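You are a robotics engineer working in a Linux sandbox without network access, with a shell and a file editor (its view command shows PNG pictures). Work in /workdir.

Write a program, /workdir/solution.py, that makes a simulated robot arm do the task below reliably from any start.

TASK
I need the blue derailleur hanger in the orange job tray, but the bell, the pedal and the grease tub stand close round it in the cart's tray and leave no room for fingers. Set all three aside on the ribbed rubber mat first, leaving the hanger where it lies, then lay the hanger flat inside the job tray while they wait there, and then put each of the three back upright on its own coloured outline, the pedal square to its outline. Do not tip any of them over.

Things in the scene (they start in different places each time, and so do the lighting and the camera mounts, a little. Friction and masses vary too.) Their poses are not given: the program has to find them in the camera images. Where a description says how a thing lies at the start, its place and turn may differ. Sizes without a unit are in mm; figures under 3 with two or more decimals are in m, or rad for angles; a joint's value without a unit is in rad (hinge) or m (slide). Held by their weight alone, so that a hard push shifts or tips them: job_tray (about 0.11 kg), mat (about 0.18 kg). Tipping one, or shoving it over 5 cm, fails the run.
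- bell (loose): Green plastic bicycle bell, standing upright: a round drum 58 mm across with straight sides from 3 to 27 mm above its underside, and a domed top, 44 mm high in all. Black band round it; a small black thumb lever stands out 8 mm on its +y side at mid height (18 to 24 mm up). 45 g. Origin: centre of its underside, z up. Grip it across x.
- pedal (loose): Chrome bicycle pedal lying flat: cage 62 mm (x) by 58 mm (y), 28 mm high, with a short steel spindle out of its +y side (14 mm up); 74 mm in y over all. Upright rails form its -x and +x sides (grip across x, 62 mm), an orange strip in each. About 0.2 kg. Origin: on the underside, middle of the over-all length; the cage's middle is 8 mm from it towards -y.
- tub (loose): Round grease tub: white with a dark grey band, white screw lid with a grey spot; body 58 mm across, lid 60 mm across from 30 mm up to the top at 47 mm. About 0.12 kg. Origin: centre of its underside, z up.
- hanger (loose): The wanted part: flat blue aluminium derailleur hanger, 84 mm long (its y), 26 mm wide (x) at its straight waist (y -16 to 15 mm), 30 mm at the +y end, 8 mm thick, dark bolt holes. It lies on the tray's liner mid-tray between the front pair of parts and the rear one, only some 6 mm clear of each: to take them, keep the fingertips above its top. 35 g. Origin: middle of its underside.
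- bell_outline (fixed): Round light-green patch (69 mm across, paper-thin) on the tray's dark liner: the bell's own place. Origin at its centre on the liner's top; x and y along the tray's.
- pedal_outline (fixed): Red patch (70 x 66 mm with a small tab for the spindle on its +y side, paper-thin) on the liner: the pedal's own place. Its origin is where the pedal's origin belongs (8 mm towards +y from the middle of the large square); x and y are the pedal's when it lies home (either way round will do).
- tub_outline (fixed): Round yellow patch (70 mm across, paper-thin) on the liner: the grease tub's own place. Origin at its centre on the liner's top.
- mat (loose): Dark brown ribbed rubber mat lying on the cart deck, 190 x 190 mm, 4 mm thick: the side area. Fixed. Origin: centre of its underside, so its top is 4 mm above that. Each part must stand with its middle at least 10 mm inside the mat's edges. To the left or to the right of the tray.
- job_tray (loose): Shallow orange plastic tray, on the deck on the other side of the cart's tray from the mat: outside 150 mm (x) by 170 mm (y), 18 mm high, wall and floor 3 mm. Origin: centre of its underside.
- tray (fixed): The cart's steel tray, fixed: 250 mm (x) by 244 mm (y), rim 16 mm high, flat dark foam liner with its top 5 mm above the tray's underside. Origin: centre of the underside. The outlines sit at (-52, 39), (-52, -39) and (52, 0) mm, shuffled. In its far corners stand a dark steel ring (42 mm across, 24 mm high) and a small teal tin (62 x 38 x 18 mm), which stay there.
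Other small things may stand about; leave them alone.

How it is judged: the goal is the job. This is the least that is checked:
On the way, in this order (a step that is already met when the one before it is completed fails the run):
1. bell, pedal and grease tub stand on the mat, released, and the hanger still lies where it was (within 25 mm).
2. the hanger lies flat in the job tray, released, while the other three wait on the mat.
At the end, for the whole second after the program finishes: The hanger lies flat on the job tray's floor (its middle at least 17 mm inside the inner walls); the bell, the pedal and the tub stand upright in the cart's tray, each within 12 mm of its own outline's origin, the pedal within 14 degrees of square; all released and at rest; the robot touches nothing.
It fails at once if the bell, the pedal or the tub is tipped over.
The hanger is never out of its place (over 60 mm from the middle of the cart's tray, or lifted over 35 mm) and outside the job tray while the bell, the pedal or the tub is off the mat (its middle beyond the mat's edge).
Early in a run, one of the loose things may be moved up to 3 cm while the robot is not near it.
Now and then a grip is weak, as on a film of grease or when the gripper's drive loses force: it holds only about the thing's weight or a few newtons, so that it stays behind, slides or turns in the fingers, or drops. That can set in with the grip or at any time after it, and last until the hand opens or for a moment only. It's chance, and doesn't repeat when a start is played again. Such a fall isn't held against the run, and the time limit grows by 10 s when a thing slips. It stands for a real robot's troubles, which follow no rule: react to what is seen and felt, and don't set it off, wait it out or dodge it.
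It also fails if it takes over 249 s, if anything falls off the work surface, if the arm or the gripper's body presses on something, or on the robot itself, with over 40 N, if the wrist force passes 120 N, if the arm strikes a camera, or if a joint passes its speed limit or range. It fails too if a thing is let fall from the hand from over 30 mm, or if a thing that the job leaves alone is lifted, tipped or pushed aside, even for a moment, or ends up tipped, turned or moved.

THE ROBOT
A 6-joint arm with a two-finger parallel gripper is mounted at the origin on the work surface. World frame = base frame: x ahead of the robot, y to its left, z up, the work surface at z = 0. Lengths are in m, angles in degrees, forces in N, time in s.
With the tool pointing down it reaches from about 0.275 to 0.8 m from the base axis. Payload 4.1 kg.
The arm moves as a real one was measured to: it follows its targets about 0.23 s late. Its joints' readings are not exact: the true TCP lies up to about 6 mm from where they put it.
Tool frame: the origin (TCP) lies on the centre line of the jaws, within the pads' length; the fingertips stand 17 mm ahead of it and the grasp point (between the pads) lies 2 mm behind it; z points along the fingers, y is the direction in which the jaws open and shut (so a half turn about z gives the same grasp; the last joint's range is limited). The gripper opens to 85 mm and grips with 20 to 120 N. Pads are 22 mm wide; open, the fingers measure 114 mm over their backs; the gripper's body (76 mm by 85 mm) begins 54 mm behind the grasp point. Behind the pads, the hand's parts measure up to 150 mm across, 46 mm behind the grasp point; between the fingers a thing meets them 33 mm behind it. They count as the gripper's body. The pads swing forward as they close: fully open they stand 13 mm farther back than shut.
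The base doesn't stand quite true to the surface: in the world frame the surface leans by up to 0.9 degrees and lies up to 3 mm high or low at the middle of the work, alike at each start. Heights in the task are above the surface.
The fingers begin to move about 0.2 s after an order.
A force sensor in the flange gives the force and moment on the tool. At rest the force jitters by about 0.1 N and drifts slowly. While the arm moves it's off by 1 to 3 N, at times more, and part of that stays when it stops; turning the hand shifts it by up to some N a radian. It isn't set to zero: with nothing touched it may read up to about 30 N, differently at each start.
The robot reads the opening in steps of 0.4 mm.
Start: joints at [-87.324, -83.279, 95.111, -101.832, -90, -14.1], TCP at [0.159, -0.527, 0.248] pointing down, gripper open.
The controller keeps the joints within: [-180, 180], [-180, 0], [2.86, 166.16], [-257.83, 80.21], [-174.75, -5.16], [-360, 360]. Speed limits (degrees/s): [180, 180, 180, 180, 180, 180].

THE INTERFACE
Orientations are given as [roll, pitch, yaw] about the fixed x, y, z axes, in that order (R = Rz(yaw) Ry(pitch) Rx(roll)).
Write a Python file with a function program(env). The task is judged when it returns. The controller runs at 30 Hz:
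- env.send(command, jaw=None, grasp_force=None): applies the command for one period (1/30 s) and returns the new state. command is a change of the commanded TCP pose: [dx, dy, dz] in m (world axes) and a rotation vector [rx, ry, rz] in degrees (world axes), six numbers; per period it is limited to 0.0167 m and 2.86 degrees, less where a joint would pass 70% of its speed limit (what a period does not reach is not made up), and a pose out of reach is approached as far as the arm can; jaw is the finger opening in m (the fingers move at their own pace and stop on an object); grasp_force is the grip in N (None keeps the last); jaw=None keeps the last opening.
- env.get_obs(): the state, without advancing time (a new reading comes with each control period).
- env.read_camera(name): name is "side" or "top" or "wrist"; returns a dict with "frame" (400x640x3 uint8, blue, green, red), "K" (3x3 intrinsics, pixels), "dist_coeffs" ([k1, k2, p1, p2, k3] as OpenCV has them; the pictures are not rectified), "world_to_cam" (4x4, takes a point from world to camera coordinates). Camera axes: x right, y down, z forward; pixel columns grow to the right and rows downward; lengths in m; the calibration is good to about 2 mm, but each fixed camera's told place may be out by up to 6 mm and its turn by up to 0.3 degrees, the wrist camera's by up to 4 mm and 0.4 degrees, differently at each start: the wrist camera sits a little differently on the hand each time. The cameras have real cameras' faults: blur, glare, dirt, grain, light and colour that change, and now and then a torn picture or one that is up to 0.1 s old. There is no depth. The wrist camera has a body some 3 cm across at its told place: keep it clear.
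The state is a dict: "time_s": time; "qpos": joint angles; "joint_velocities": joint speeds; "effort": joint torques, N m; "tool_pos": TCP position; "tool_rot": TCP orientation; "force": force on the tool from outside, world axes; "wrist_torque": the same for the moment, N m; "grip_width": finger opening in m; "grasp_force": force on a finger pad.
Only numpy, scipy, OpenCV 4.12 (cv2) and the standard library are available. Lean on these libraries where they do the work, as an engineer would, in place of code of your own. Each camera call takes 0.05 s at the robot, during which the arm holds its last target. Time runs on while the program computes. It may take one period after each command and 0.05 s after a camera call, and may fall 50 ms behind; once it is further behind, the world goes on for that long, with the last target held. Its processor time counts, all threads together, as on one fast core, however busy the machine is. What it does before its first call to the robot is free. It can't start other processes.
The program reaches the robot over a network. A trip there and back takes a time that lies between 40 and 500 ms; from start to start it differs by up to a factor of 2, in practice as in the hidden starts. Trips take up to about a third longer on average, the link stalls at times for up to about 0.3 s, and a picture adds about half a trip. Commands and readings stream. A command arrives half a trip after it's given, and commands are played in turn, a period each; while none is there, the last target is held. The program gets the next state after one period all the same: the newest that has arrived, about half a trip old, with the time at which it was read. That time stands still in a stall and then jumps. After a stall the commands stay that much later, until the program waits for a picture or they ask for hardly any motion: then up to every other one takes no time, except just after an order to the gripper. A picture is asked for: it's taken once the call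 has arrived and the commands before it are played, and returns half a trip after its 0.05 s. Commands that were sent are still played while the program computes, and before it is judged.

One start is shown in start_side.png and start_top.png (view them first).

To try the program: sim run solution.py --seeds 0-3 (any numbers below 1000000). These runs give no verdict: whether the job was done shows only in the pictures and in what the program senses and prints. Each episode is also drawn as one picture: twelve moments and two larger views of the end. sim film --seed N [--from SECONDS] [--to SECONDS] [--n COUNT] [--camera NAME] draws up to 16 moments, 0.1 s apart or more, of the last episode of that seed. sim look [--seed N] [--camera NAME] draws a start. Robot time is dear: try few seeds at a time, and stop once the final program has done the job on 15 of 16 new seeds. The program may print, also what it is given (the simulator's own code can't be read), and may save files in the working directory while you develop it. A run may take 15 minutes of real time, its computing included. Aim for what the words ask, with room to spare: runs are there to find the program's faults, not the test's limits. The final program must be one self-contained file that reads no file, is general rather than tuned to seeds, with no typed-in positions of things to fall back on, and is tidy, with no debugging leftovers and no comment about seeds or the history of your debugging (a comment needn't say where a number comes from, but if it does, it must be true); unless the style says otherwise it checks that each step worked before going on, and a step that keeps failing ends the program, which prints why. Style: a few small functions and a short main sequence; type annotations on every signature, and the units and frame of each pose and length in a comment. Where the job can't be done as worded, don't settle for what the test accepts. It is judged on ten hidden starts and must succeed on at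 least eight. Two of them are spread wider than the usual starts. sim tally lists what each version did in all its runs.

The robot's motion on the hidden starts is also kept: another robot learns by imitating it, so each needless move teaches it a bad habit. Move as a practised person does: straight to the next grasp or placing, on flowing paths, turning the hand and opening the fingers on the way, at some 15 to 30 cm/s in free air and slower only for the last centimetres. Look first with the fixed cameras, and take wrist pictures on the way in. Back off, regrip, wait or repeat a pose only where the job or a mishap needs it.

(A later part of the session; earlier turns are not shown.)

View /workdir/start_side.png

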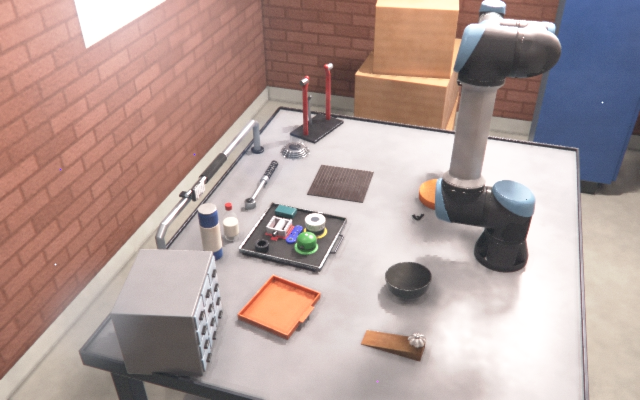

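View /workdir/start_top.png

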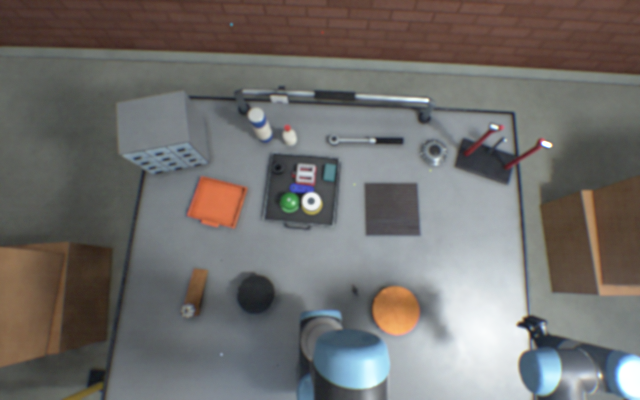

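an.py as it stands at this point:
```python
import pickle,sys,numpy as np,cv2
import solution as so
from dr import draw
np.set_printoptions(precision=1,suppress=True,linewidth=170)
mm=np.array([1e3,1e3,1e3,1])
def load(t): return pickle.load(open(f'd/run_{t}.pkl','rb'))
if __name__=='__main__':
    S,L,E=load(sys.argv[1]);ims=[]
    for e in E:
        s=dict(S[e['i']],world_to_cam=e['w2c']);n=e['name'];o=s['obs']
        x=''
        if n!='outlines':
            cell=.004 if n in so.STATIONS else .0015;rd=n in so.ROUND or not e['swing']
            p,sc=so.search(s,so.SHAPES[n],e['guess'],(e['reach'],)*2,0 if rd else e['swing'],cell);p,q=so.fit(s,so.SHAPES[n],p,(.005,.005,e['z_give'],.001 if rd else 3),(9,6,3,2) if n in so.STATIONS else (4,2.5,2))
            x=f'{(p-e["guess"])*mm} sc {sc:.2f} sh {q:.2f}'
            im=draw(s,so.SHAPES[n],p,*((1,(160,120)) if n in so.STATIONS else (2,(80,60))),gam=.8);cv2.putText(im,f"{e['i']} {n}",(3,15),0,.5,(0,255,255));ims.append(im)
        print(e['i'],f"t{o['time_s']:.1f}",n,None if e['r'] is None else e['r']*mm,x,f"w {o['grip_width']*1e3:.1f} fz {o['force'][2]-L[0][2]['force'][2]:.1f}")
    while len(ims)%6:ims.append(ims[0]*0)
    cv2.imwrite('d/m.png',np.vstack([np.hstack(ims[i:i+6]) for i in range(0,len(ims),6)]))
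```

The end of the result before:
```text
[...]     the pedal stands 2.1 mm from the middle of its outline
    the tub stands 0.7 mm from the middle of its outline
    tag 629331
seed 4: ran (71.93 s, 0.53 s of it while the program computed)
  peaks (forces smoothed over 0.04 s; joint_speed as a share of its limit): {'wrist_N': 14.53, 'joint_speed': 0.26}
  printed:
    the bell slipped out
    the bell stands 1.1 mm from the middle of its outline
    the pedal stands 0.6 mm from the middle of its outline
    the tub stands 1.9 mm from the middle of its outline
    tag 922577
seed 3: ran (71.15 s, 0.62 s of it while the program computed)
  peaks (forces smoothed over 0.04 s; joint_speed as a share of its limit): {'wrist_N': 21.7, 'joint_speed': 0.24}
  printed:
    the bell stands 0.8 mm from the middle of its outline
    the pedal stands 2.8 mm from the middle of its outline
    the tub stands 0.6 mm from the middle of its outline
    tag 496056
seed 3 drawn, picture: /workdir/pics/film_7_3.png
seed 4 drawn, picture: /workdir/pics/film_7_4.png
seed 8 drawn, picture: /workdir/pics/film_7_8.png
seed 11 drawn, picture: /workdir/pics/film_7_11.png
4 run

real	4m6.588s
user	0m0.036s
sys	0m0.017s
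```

```bash
cd /workdir; for t in 473962 629331 922577 496056; do echo == $t; python3 an.py $t; cp d/m.png d/m_$t.png; done
```

View /workdir/pics/film_7_11.png

View /workdir/d/m_629331.png

```text
== 473962
2 t4.6 tray [535.5   1.3   1.1   3.7] [0.5 6.3 1.1 1.3] sc 0.85 sh 0.81 w 84.9 fz 0.3
2 t4.6 tub [478.5  34.6   6.1   3.7] [-3.3 -3.5 -0.   0. ] sc 0.97 sh 0.97 w 84.9 fz 0.3
4 t8.7 mat [539.3 303.4   5.5  -2.4] [18.8  2.1  4.4 -0.7] sc 0.62 sh 0.75 w 58.9 fz -0.9
4 t8.7 tub [478.6  34.9   5.6   3.7] [-0.1 -0.9  1.5  0. ] sc 0.87 sh 0.65 w 58.9 fz -0.9
4 t8.7 tub [470.3 337.7  45.7  -1.7] [-0.6 -0.9  1.6  0. ] sc 0.85 sh 0.62 w 58.9 fz -0.9
5 t10.3 tub [489.  352.1   9.5  -2.4] [-0.4 -0.3  0.  -0. ] sc 0.95 sh 0.74 w 84.9 fz 0.7
6 t13.1 bell [484.3 -42.4   6.1   3.7] [-0.8 -2.5 -0.   0. ] sc 0.87 sh 0.84 w 84.9 fz -0.3
8 t17.2 mat [539.1 301.3   5.1  -2. ] [-0.2 -2.1 -0.5  0.5] sc 0.50 sh 0.53 w 56.5 fz 0.1
8 t17.2 bell [484.4 -41.5   5.1   3.7] [-0.   0.8 -1.4  0. ] sc 0.88 sh 0.74 w 56.5 fz 0.1
8 t17.2 bell [485.8 247.6  42.5  -2.4] [-0.4  1.3 -1.7  0. ] sc 0.88 sh 0.68 w 56.5 fz 0.1
9 t18.8 bell [485.2 256.6   9.1  -2. ] [-0.3  0.2 -0.  -0. ] sc 0.88 sh 0.75 w 84.9 fz 0.4
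10 t21.2 pedal [585.3  -4.5   6.1   2.6] [-2.5  0.1  0.  -1.1] sc 0.91 sh 0.82 w 84.9 fz 0.2
12 t25.2 mat [537.7 302.4   1.5  -1.9] [-1.5  1.1 -3.5  0.1] sc 0.52 sh 0.54 w 61.2 fz -1.7
12 t25.2 pedal [585.4  -5.1   7.2   2.6] [-0.  -0.5  0.2 -0. ] sc 0.77 sh 0.73 w 61.2 fz -1.7
12 t25.2 pedal [590.7 280.4  45.1  -2. ] [-0.5 -0.5  0.2  0. ] sc 0.78 sh 0.74 w 61.2 fz -1.7
13 t26.8 pedal [592.7 294.3   5.5  -2.1] [ 3.3  1.6 -0.  -0.2] sc 0.82 sh 0.42 w 84.9 fz 0.2
14 t29.2 outlines [534.7   0.2   2.8   4.1]  w 84.9 fz -0.1
14 t29.2 hanger [534.2   1.1   7.8   2.7] [-1.2 -0.2  0.  -1. ] sc 0.99 sh 0.99 w 84.9 fz -0.1
16 t33.6 job_tray [ 505.9 -326.6   -1.3   -1.2] [ 5.5 -7.9 -5.4 -2.4] sc 0.62 sh 0.61 w 24.9 fz 0.0
16 t33.6 hanger [534.1   1.    7.    2.7] [-0.2  0.  -1.6 -0. ] sc 0.98 sh 0.96 w 24.9 fz 0.0
16 t33.6 hanger [ 501.2 -310.9   44.1    1.3] [-0.3  0.1 -1.6 -0. ] sc 0.98 sh 0.96 w 24.9 fz 0.0
17 t35.2 hanger [ 505.8 -326.7    1.7   -1.3] [-0.1 -0.2 -0.  -0.2] sc 0.99 sh 1.00 w 50.2 fz 0.6
18 t38.9 pedal [590.  295.    5.5  -2. ] [-2.7  0.7  0.   0.1] sc 0.90 sh 0.62 w 84.9 fz 0.0
20 t43.1 pedal [590.  292.6  10.2  -2. ] [-0.5 -2.8  5.1  0. ] sc 0.83 sh 0.78 w 61.2 fz -2.3
20 t43.1 pedal [587.2   2.4  51.6   4.1] [-0.1 -2.9  5.1 -0. ] sc 0.80 sh 0.77 w 61.2 fz -2.3
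21 t44.7 pedal [586.6  -6.    7.8   4.3] [-0.6 -1.5 -0.   0.2] sc 0.85 sh 0.78 w 84.9 fz 0.3
22 t47.0 bell [485.3 258.3   5.5  -2. ] [ 0.   1.8  0.  -0. ] sc 0.89 sh 0.74 w 84.9 fz 0.2
24 t51.3 bell [485.3 256.9   8.7  -2. ] [-0.2 -1.5  2.6 -0. ] sc 0.74 sh 0.54 w 56.5 fz -0.4
24 t51.3 bell [485.9 -36.   46.4   4.1] [ 0.1 -1.8  2.9 -0. ] sc 0.74 sh 0.54 w 56.5 fz -0.4
25 t52.7 bell [484.5 -45.6   7.8   4.1] [-1.3 -1.6 -0.  -0. ] sc 0.86 sh 0.66 w 84.9 fz 0.6
26 t55.5 tub [489.5 354.3   5.5  -2.4] [ 0.5  2.2  0.  -0. ] sc 0.97 sh 0.84 w 84.9 fz -0.1
28 t59.7 tub [489.1 350.9  12.3  -2.4] [-0.4 -3.5  6.6 -0. ] sc 0.84 sh 0.70 w 58.9 fz -0.9
28 t59.7 tub [480.7  44.7  50.2   4.1] [ 0.2 -3.6  6.7  0. ] sc 0.85 sh 0.70 w 58.9 fz -0.9
29 t61.3 tub [478.4  37.1   7.8   4.1] [-1.6  0.2 -0.   0. ] sc 0.96 sh 0.78 w 84.9 fz 0.3
30 t62.8 bell [484.5 -44.5   7.8   4.1] [ 0.   1.1 -0.  -0. ] sc 0.85 sh 0.69 w 84.9 fz -0.4
30 t62.8 pedal [587.   -5.2   7.8   4.6] [0.3 0.8 0.  0.3] sc 0.88 sh 0.82 w 84.9 fz -0.4
30 t62.8 tub [478.2  37.4   7.8   4.1] [-0.1  0.3 -0.  -0. ] sc 0.98 sh 0.96 w 84.9 fz -0.4
== 629331
2 t4.7 tray [561.9   0.1   1.   -6.5] [6.9 0.1 1.  0.7] sc 0.80 sh 0.93 w 84.9 fz 0.4
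2 t4.7 pedal [512.3  35.3   6.   -5.8] [-1.9 -2.   0.   0.7] sc 0.87 sh 0.81 w 84.9 fz 0.4
4 t9.0 mat [539.6 288.3   4.6   3.2] [  7.8 -16.8   3.7  -0.4] sc 0.73 sh 0.79 w 61.2 fz -1.4
4 t9.0 pedal [512.   34.5   7.3  -5.8] [ 0.  -0.5  0.   0. ] sc 0.71 sh 0.63 w 61.2 fz -1.4
4 t9.0 pedal [479.  328.7  43.9   3.7] [ 0.3 -0.5  0.1 -0. ] sc 0.72 sh 0.66 w 61.2 fz -1.4
5 t10.8 pedal [485.  323.8   8.6   3.4] [-0.5 -0.3  0.   0.2] sc 0.84 sh 0.75 w 84.9 fz 0.2
6 t13.6 tub [502.  -31.5   6.   -6.5] [-3.4  0.6 -0.  -0. ] sc 0.92 sh 0.93 w 84.9 fz 0.2
8 t17.7 mat [539.3 285.9   4.1   3.7] [-0.4 -2.3 -0.6  0.4] sc 0.44 sh 0.74 w 58.9 fz -1.1
8 t17.7 tub [501.9 -32.5   7.4  -6.5] [-0.1 -1.   1.1  0. ] sc 0.85 sh 0.68 w 58.9 fz -1.1
8 t17.7 tub [491.  228.7  44.8   3.2] [ 0.3 -0.9  0.9  0. ] sc 0.87 sh 0.71 w 58.9 fz -1.1
9 t19.4 tub [490.1 235.6   8.1   3.7] [-0.2 -0.3 -0.   0. ] sc 0.91 sh 0.88 w 84.9 fz 0.5
10 t21.8 bell [612.8  -5.5   6.   -6.5] [-0.7  1.   0.   0. ] sc 0.88 sh 0.88 w 84.9 fz 0.2
12 t26.0 mat [538.2 286.5   7.9   3.7] [-1.   0.6  3.8  0. ] sc 0.48 sh 0.59 w 56.5 fz -0.0
12 t26.0 bell [612.9  -5.6   7.3  -6.5] [-0.  -0.5  1.2  0. ] sc 0.85 sh 0.81 w 56.5 fz -0.0
12 t26.0 bell [592.2 278.   46.4   3.7] [ 0.4 -0.7  1.5 -0. ] sc 0.85 sh 0.81 w 56.5 fz -0.0
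13 t27.6 bell [588.8 288.   11.9   3.7] [-1.3 -1.9 -0.   0. ] sc 0.90 sh 0.78 w 84.9 fz 0.5
14 t30.0 outlines [561.2  -1.1   3.   -6.1]  w 84.9 fz 0.4
14 t30.0 hanger [560.3  -4.    8.   -4.6] [-1.6 -4.1  0.   1.9] sc 0.99 sh 1.00 w 84.9 fz 0.4
16 t34.4 job_tray [ 532.  -321.8   -1.1   11.6] [ 5.2 -6.9  1.2  0.1] sc 0.69 sh 0.63 w 25.7 fz 0.3
16 t34.4 hanger [560.2  -4.2   7.1  -4.6] [-0.3 -0.3 -1.2 -0. ] sc 0.98 sh 0.95 w 25.7 fz 0.3
16 t34.4 hanger [ 527.9 -305.1   44.7   11.5] [ 0.4 -0.1 -1.3 -0. ] sc 0.98 sh 0.92 w 25.7 fz 0.3
17 t36.1 hanger [ 531.8 -321.9    1.9   11.4] [-0.2 -0.1 -0.  -0.1] sc 0.99 sh 1.00 w 50.2 fz 0.7
18 t39.8 bell [588.6 287.5  11.9   3.7] [-0.2 -0.5  0.   0. ] sc 0.90 sh 0.82 w 84.9 fz 0.2
20 t44.0 bell [588.5 289.3  10.1   3.7] [-0.3  1.3 -1.6 -0. ] sc 0.87 sh 0.76 w 56.5 fz -0.6
20 t44.0 bell [612.1   5.   48.3  -6.1] [-0.7  1.3 -1.5  0. ] sc 0.88 sh 0.76 w 56.5 fz -0.6
21 t45.7 bell [613.5  -5.1   8.   -6.1] [ 0.6  1.5 -0.  -0. ] sc 0.85 sh 0.75 w 84.9 fz 0.2
22 t48.2 tub [490.2 234.2  11.9   3.7] [ 0.  -1.4 -0.   0. ] sc 0.97 sh 0.89 w 84.9 fz -0.2
24 t52.2 tub [490.1 236.    7.5   3.7] [-0.2  1.5 -4.3 -0. ] sc 0.94 sh 0.88 w 58.5 fz -1.0
24 t52.2 tub [504.9 -25.4  45.2  -6.1] [-0.5  1.6 -4.5  0. ] sc 0.94 sh 0.88 w 58.5 fz -1.0
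25 t54.0 tub [505.7 -35.7   8.   -6.1] [ 0.5  0.2 -0.  -0. ] sc 0.89 sh 0.69 w 84.9 fz 0.5
26 t56.6 pedal [484.7 322.5  11.9   3.1] [-0.3 -1.3 -0.  -0.3] sc 0.89 sh 0.92 w 84.9 fz 0.7
28 t62.5 pedal [479.2 322.   11.9   2.4] [-5.6  0.3 -0.  -0.7] sc 0.88 sh 0.89 w 84.9 fz 0.3
30 t67.0 pedal [479.2 323.    9.2   2.4] [-0.2  0.9 -2.8 -0. ] sc 0.77 sh 0.78 w 61.2 fz -1.5
30 t67.0 pedal [511.8  45.1  47.2  -6.1] [-0.6  0.8 -2.6 -0. ] sc 0.76 sh 0.78 w 61.2 fz -1.5
31 t68.7 pedal [513.3  36.8   8.   -6.5] [ 0.4  0.2 -0.  -0.3] sc 0.81 sh 0.74 w 84.9 fz 0.4
32 t70.3 bell [613.1  -5.5   8.   -6.1] [-0.4 -0.4  0.  -0. ] sc 0.83 sh 0.82 w 84.9 fz 0.1
32 t70.3 pedal [513.1  37.3   8.   -6.2] [-0.2  0.6 -0.   0.3] sc 0.91 sh 0.83 w 84.9 fz 0.1
32 t70.3 tub [505.9 -34.    8.   -6.1] [ 0.2  1.7 -0.   0. ] sc 0.98 sh 1.00 w 84.9 fz 0.1
== 922577
2 t4.3 tray [546.7 -13.7   1.4  -5.3] [ 6.7 -3.7  1.4 -0.5] sc 0.59 sh 0.65 w 84.9 fz -0.0
2 t4.3 tub [490.2 -40.1   6.4  -5.3] [-1.4  8.1 -0.   0. ] sc 0.98 sh 0.98 w 84.9 fz -0.0
4 t8.7 mat [ 452.1 -305.6   -3.5   -1.8] [-9.6 13.1 -4.9  1.8] sc 0.49 sh 0.64 w 58.9 fz -0.8
4 t8.7 tub [490.3 -39.6   5.1  -5.3] [ 0.   0.4 -1.8 -0. ] sc 0.96 sh 0.92 w 58.9 fz -0.8
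4 t8.7 tub [ 409.1 -353.9   42.6   -3.5] [-0.   0.4 -1.8  0. ] sc 0.96 sh 0.93 w 58.9 fz -0.8
5 t10.5 tub [ 398.9 -350.8    0.5   -1.8] [ 0.3 -0.1 -0.   0. ] sc 0.95 sh 0.90 w 84.9 fz 0.5
6 t13.3 bell [499.2  37.8   6.4  -5.3] [1.1 8.3 0.  0. ] sc 0.88 sh 0.84 w 84.9 fz 0.5
8 t17.5 mat [ 453.3 -305.2   -2.9   -2.1] [ 1.2  0.4  0.6 -0.4] sc 0.60 sh 0.81 w 56.5 fz -0.4
8 t17.5 bell [499.2  38.1   6.5  -5.3] [-0.2  0.2 -0.3  0. ] sc 0.88 sh 0.75 w 56.5 fz -0.4
8 t17.5 bell [ 405.6 -245.5   44.1   -1.8] [-0.1  0.1 -0.3  0. ] sc 0.88 sh 0.74 w 56.5 fz -0.4
9 t19.1 bell [ 403.2 -255.8    1.1   -2.1] [ 0.1  0.6  0.  -0. ] sc 0.90 sh 0.79 w 84.9 fz 0.6
10 t21.7 pedal [597.9 -18.4   6.4  -5. ] [0.1 7.6 0.  0.4] sc 0.91 sh 0.82 w 84.9 fz 0.4
12 t25.9 mat [ 454.1 -305.7   -2.7   -1.9] [ 0.8 -0.5  0.2  0.2] sc 0.59 sh 0.59 w 61.2 fz -2.1
12 t25.9 pedal [598.  -18.9   7.3  -5. ] [ 0.  -0.2  0.   0. ] sc 0.76 sh 0.71 w 61.2 fz -2.1
12 t25.9 pedal [ 507.9 -306.2   44.2   -2.1] [-0.  -0.2  0.  -0. ] sc 0.77 sh 0.72 w 61.2 fz -2.1
13 t27.6 pedal [ 505.7 -315.2    1.3   -1.9] [-0.1  0.3  0.  -0. ] sc 0.87 sh 0.68 w 84.9 fz 0.9
14 t30.1 outlines [547.2  -5.4   2.3  -5.2]  w 84.9 fz 0.1
14 t30.1 hanger [546.2  -5.5   7.3  -3.7] [-0.4  8.2  0.   1.7] sc 0.99 sh 1.00 w 84.9 fz 0.1
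16 t34.6 job_tray [504.5 295.4   4.6   9.2] [ 2.8  9.1 -2.4  2.5] sc 0.63 sh 0.51 w 24.9 fz 0.2
16 t34.6 hanger [546.3  -5.4   7.1  -3.7] [-0.   0.3 -1.2 -0. ] sc 0.99 sh 0.97 w 24.9 fz 0.2
16 t34.6 hanger [502.3 282.   44.1   6.7] [ 0.   0.2 -1.1 -0. ] sc 0.99 sh 0.97 w 24.9 fz 0.2
17 t36.2 hanger [504.8 295.9   7.6   9. ] [ 0.3  0.5  0.  -0.2] sc 0.99 sh 1.00 w 50.2 fz 0.1
18 t39.9 pedal [ 505.3 -315.     1.3   -2. ] [-0.3  0.1  0.  -0. ] sc 0.92 sh 0.84 w 84.9 fz 0.1
20 t44.3 pedal [ 505.6 -315.8    2.1   -2. ] [ 0.1 -0.7  0.1 -0. ] sc 0.72 sh 0.67 w 61.2 fz -2.6
20 t44.3 pedal [595.3 -28.7  40.3  -5.2] [-0.3 -0.6  0.2 -0. ] sc 0.71 sh 0.68 w 61.2 fz -2.6
21 t45.8 pedal [597.8 -19.1   7.3  -5.5] [-0.4 -0.7  0.  -0.3] sc 0.88 sh 0.78 w 84.9 fz 0.6
22 t48.3 bell [ 403.1 -256.6    1.3   -2.1] [-0.1 -0.7  0.  -0. ] sc 0.93 sh 0.93 w 84.9 fz -0.3
24 t54.3 bell [ 407.6 -257.3    1.3   -2.1] [ 3.7 -2.7  0.  -0. ] sc 0.91 sh 0.90 w 84.9 fz -0.2
26 t58.6 bell [ 407.5 -257.3    1.7   -2.1] [-0.   0.7 -0.9 -0. ] sc 0.89 sh 0.85 w 56.5 fz -0.4
26 t58.6 bell [495.8  28.4  38.5  -5.2] [-0.3  0.8 -0.9 -0. ] sc 0.89 sh 0.85 w 56.5 fz -0.4
27 t60.1 bell [498.7  39.6   7.3  -5.2] [-0.4 -0.1 -0.   0. ] sc 0.88 sh 0.88 w 84.9 fz 0.4
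28 t62.9 tub [ 399.  -350.8    1.3   -1.8] [ 0.1  0.  -0.  -0. ] sc 0.99 sh 0.98 w 84.9 fz 0.3
30 t67.2 tub [ 399.1 -350.7   -0.2   -1.8] [-0.   0.5 -2.4  0. ] sc 0.94 sh 0.93 w 58.9 fz -1.0
30 t67.2 tub [489.  -50.7  37.   -5.2] [-0.2  0.7 -2.3 -0. ] sc 0.95 sh 0.94 w 58.9 fz -1.0
31 t68.8 tub [491.2 -41.9   7.3  -5.2] [-0.5 -0.8 -0.  -0. ] sc 0.95 sh 0.75 w 84.9 fz 0.7
32 t70.4 bell [498.1  38.7   7.3  -5.2] [-0.6 -0.8 -0.   0. ] sc 0.83 sh 0.87 w 84.9 fz -0.1
32 t70.4 pedal [598.5 -18.6   7.3  -5.3] [0.7 0.5 0.  0.2] sc 0.79 sh 0.68 w 84.9 fz -0.1
32 t70.4 tub [491.6 -41.4   7.3  -5.2] [ 0.4  0.5 -0.  -0. ] sc 0.98 sh 0.98 w 84.9 fz -0.1
== 496056
2 t5.0 tray [569.9  82.2   2.9   1.2] [ -5.1 -12.8   2.9  -1.2] sc 0.52 sh 0.51 w 84.9 fz -0.9
2 t5.0 pedal [517.9  48.4   7.9   2.8] [-2.  15.3 -0.   1.6] sc 0.91 sh 0.90 w 84.9 fz -0.9
4 t9.6 mat None [-26.4   7.4   0.9  11.3] sc 0.45 sh 0.20 w 61.2 fz -2.2
4 t9.6 pedal [518.7  48.4   7.2   2.8] [ 0.9  0.1 -1.2 -0. ] sc 0.77 sh 0.68 w 61.2 fz -2.2
4 t9.6 pedal [ 513.  -245.7   44.5   -1.2] [ 0.6  0.1 -1.2  0. ] sc 0.79 sh 0.68 w 61.2 fz -2.2
5 t11.4 pedal [ 511.7 -257.6    6.9   -0.6] [-0.1 -1.1 -0.   0.6] sc 0.84 sh 0.44 w 84.9 fz -0.5
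6 t14.2 tub [514.8 135.3   7.9   1.2] [-1.5 16.3 -0.  -0. ] sc 0.99 sh 1.00 w 84.9 fz -0.4
8 t18.7 mat [ 551.9 -189.1   -0.3   -1.2] [-13.   13.7  -3.1   0. ] sc 0.66 sh 0.62 w 58.9 fz -1.7
8 t18.7 tub [515.3 136.    6.8   1.2] [ 0.3  0.4 -1.1  0. ] sc 0.96 sh 0.72 w 58.9 fz -1.7
8 t18.7 tub [ 514.5 -142.8   44.8   -1.2] [ 0.1  0.4 -1.  -0. ] sc 0.96 sh 0.73 w 58.9 fz -1.7
9 t20.6 tub [ 500.8 -141.3    3.7   -1.2] [ 0.  -0.1 -0.   0. ] sc 0.96 sh 0.67 w 84.9 fz -0.5
10 t23.0 bell [619.5 101.2   7.9   1.2] [-2.4 16.8 -0.   0. ] sc 0.89 sh 1.00 w 84.9 fz -0.1
12 t27.4 mat [ 551.8 -187.7   -2.5   -1. ] [-0.1  1.4 -2.2  0.2] sc 0.62 sh 0.51 w 56.5 fz -1.2
12 t27.4 bell [619.7 101.1   8.7   1.2] [ 0.2 -0.7  0.9  0. ] sc 0.88 sh 0.78 w 56.5 fz -1.2
12 t27.4 bell [ 604.9 -178.8   46.8   -1.2] [-0.1 -0.7  1.   0. ] sc 0.87 sh 0.76 w 56.5 fz -1.2
13 t29.1 bell [ 604.5 -186.7    1.5   -1. ] [0.7 1.9 0.  0. ] sc 0.88 sh 0.57 w 84.9 fz -0.2
14 t31.7 outlines [568.5  98.2   3.5   1.6]  w 84.9 fz -0.4
14 t31.7 hanger [568.5  96.1   8.5   1.9] [-1.4 13.9  0.   0.7] sc 0.98 sh 1.00 w 84.9 fz -0.4
16 t36.5 job_tray [564.5 424.5   8.2   8.2] [14.6 17.2 -1.9  2.2] sc 0.64 sh 0.51 w 24.9 fz -0.6
16 t36.5 hanger [568.7  96.5   8.2   1.9] [ 0.2  0.5 -1.  -0. ] sc 0.99 sh 0.95 w 24.9 fz -0.6
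16 t36.5 hanger [550.7 400.   45.6   6. ] [ 0.2  0.5 -0.9 -0. ] sc 0.99 sh 0.95 w 24.9 fz -0.6
17 t38.3 hanger [564.4 424.7  11.2   8.2] [-0.1  0.2 -0.  -0. ] sc 0.99 sh 1.00 w 50.2 fz -0.1
18 t42.1 bell [ 604.5 -188.9    1.5   -1. ] [ 0.  -2.1  0.   0. ] sc 0.91 sh 0.90 w 84.9 fz -0.7
20 t46.5 bell [ 604.7 -190.1    5.1   -1. ] [ 0.2 -0.3  2.1 -0. ] sc 0.87 sh 0.84 w 56.5 fz -0.8
20 t46.5 bell [620.2  90.2  43.6   1.6] [ 0.1 -0.2  2.1  0. ] sc 0.87 sh 0.84 w 56.5 fz -0.8
21 t48.1 bell [620.3  99.4   8.5   1.6] [-0.1 -0.2  0.   0. ] sc 0.87 sh 0.82 w 84.9 fz -0.2
22 t50.5 tub [ 501.4 -139.9    1.5   -1.2] [0.5 1.4 0.  0. ] sc 0.98 sh 1.00 w 84.9 fz -0.5
24 t54.9 tub [ 501.9 -140.3    2.2   -1.2] [ 0.5 -0.1 -0.   0. ] sc 0.95 sh 0.69 w 58.9 fz -1.1
24 t54.9 tub [515.5 126.2  39.6   1.6] [ 0.4 -0.2  0.1  0. ] sc 0.95 sh 0.69 w 58.9 fz -1.1
25 t56.5 tub [515.2 135.6   8.5   1.6] [-0.2 -1.7 -0.   0. ] sc 0.97 sh 0.72 w 84.9 fz -0.5
26 t59.4 pedal [ 511.9 -254.9    1.5   -0.9] [ 0.2  2.7  0.  -0.3] sc 0.93 sh 0.77 w 84.9 fz -0.5
28 t63.9 pedal [ 512.3 -255.8    2.6   -0.9] [ 0.6 -1.   0.8 -0. ] sc 0.70 sh 0.64 w 61.2 fz -2.5
28 t63.9 pedal [518.5  37.   40.3   1.6] [ 0.6 -0.9  0.9 -0. ] sc 0.71 sh 0.64 w 61.2 fz -2.5
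29 t65.6 pedal [518.1  46.1   8.5   2.1] [ 0.2 -1.7 -0.   0.5] sc 0.79 sh 0.69 w 84.9 fz -0.5
30 t67.3 bell None [-28.6 -17.8  -0.    0. ] sc 0.37 sh 0.18 w 84.9 fz -0.1
31 t69.0 bell [620.7  98.9   8.5   1.6] [ 0.3 -0.5 -0.   0. ] sc 0.86 sh 0.90 w 84.9 fz 0.1
31 t69.0 pedal [518.3  46.9   8.5   1.8] [ 2.6  2.3 -0.   1.4] sc 0.23 sh 0.21 w 84.9 fz 0.1
31 t69.0 tub [515.3 135.1   8.5   1.6] [30.1 14.7 -0.   0. ] sc 0.40 sh 0.45 w 84.9 fz 0.1
```

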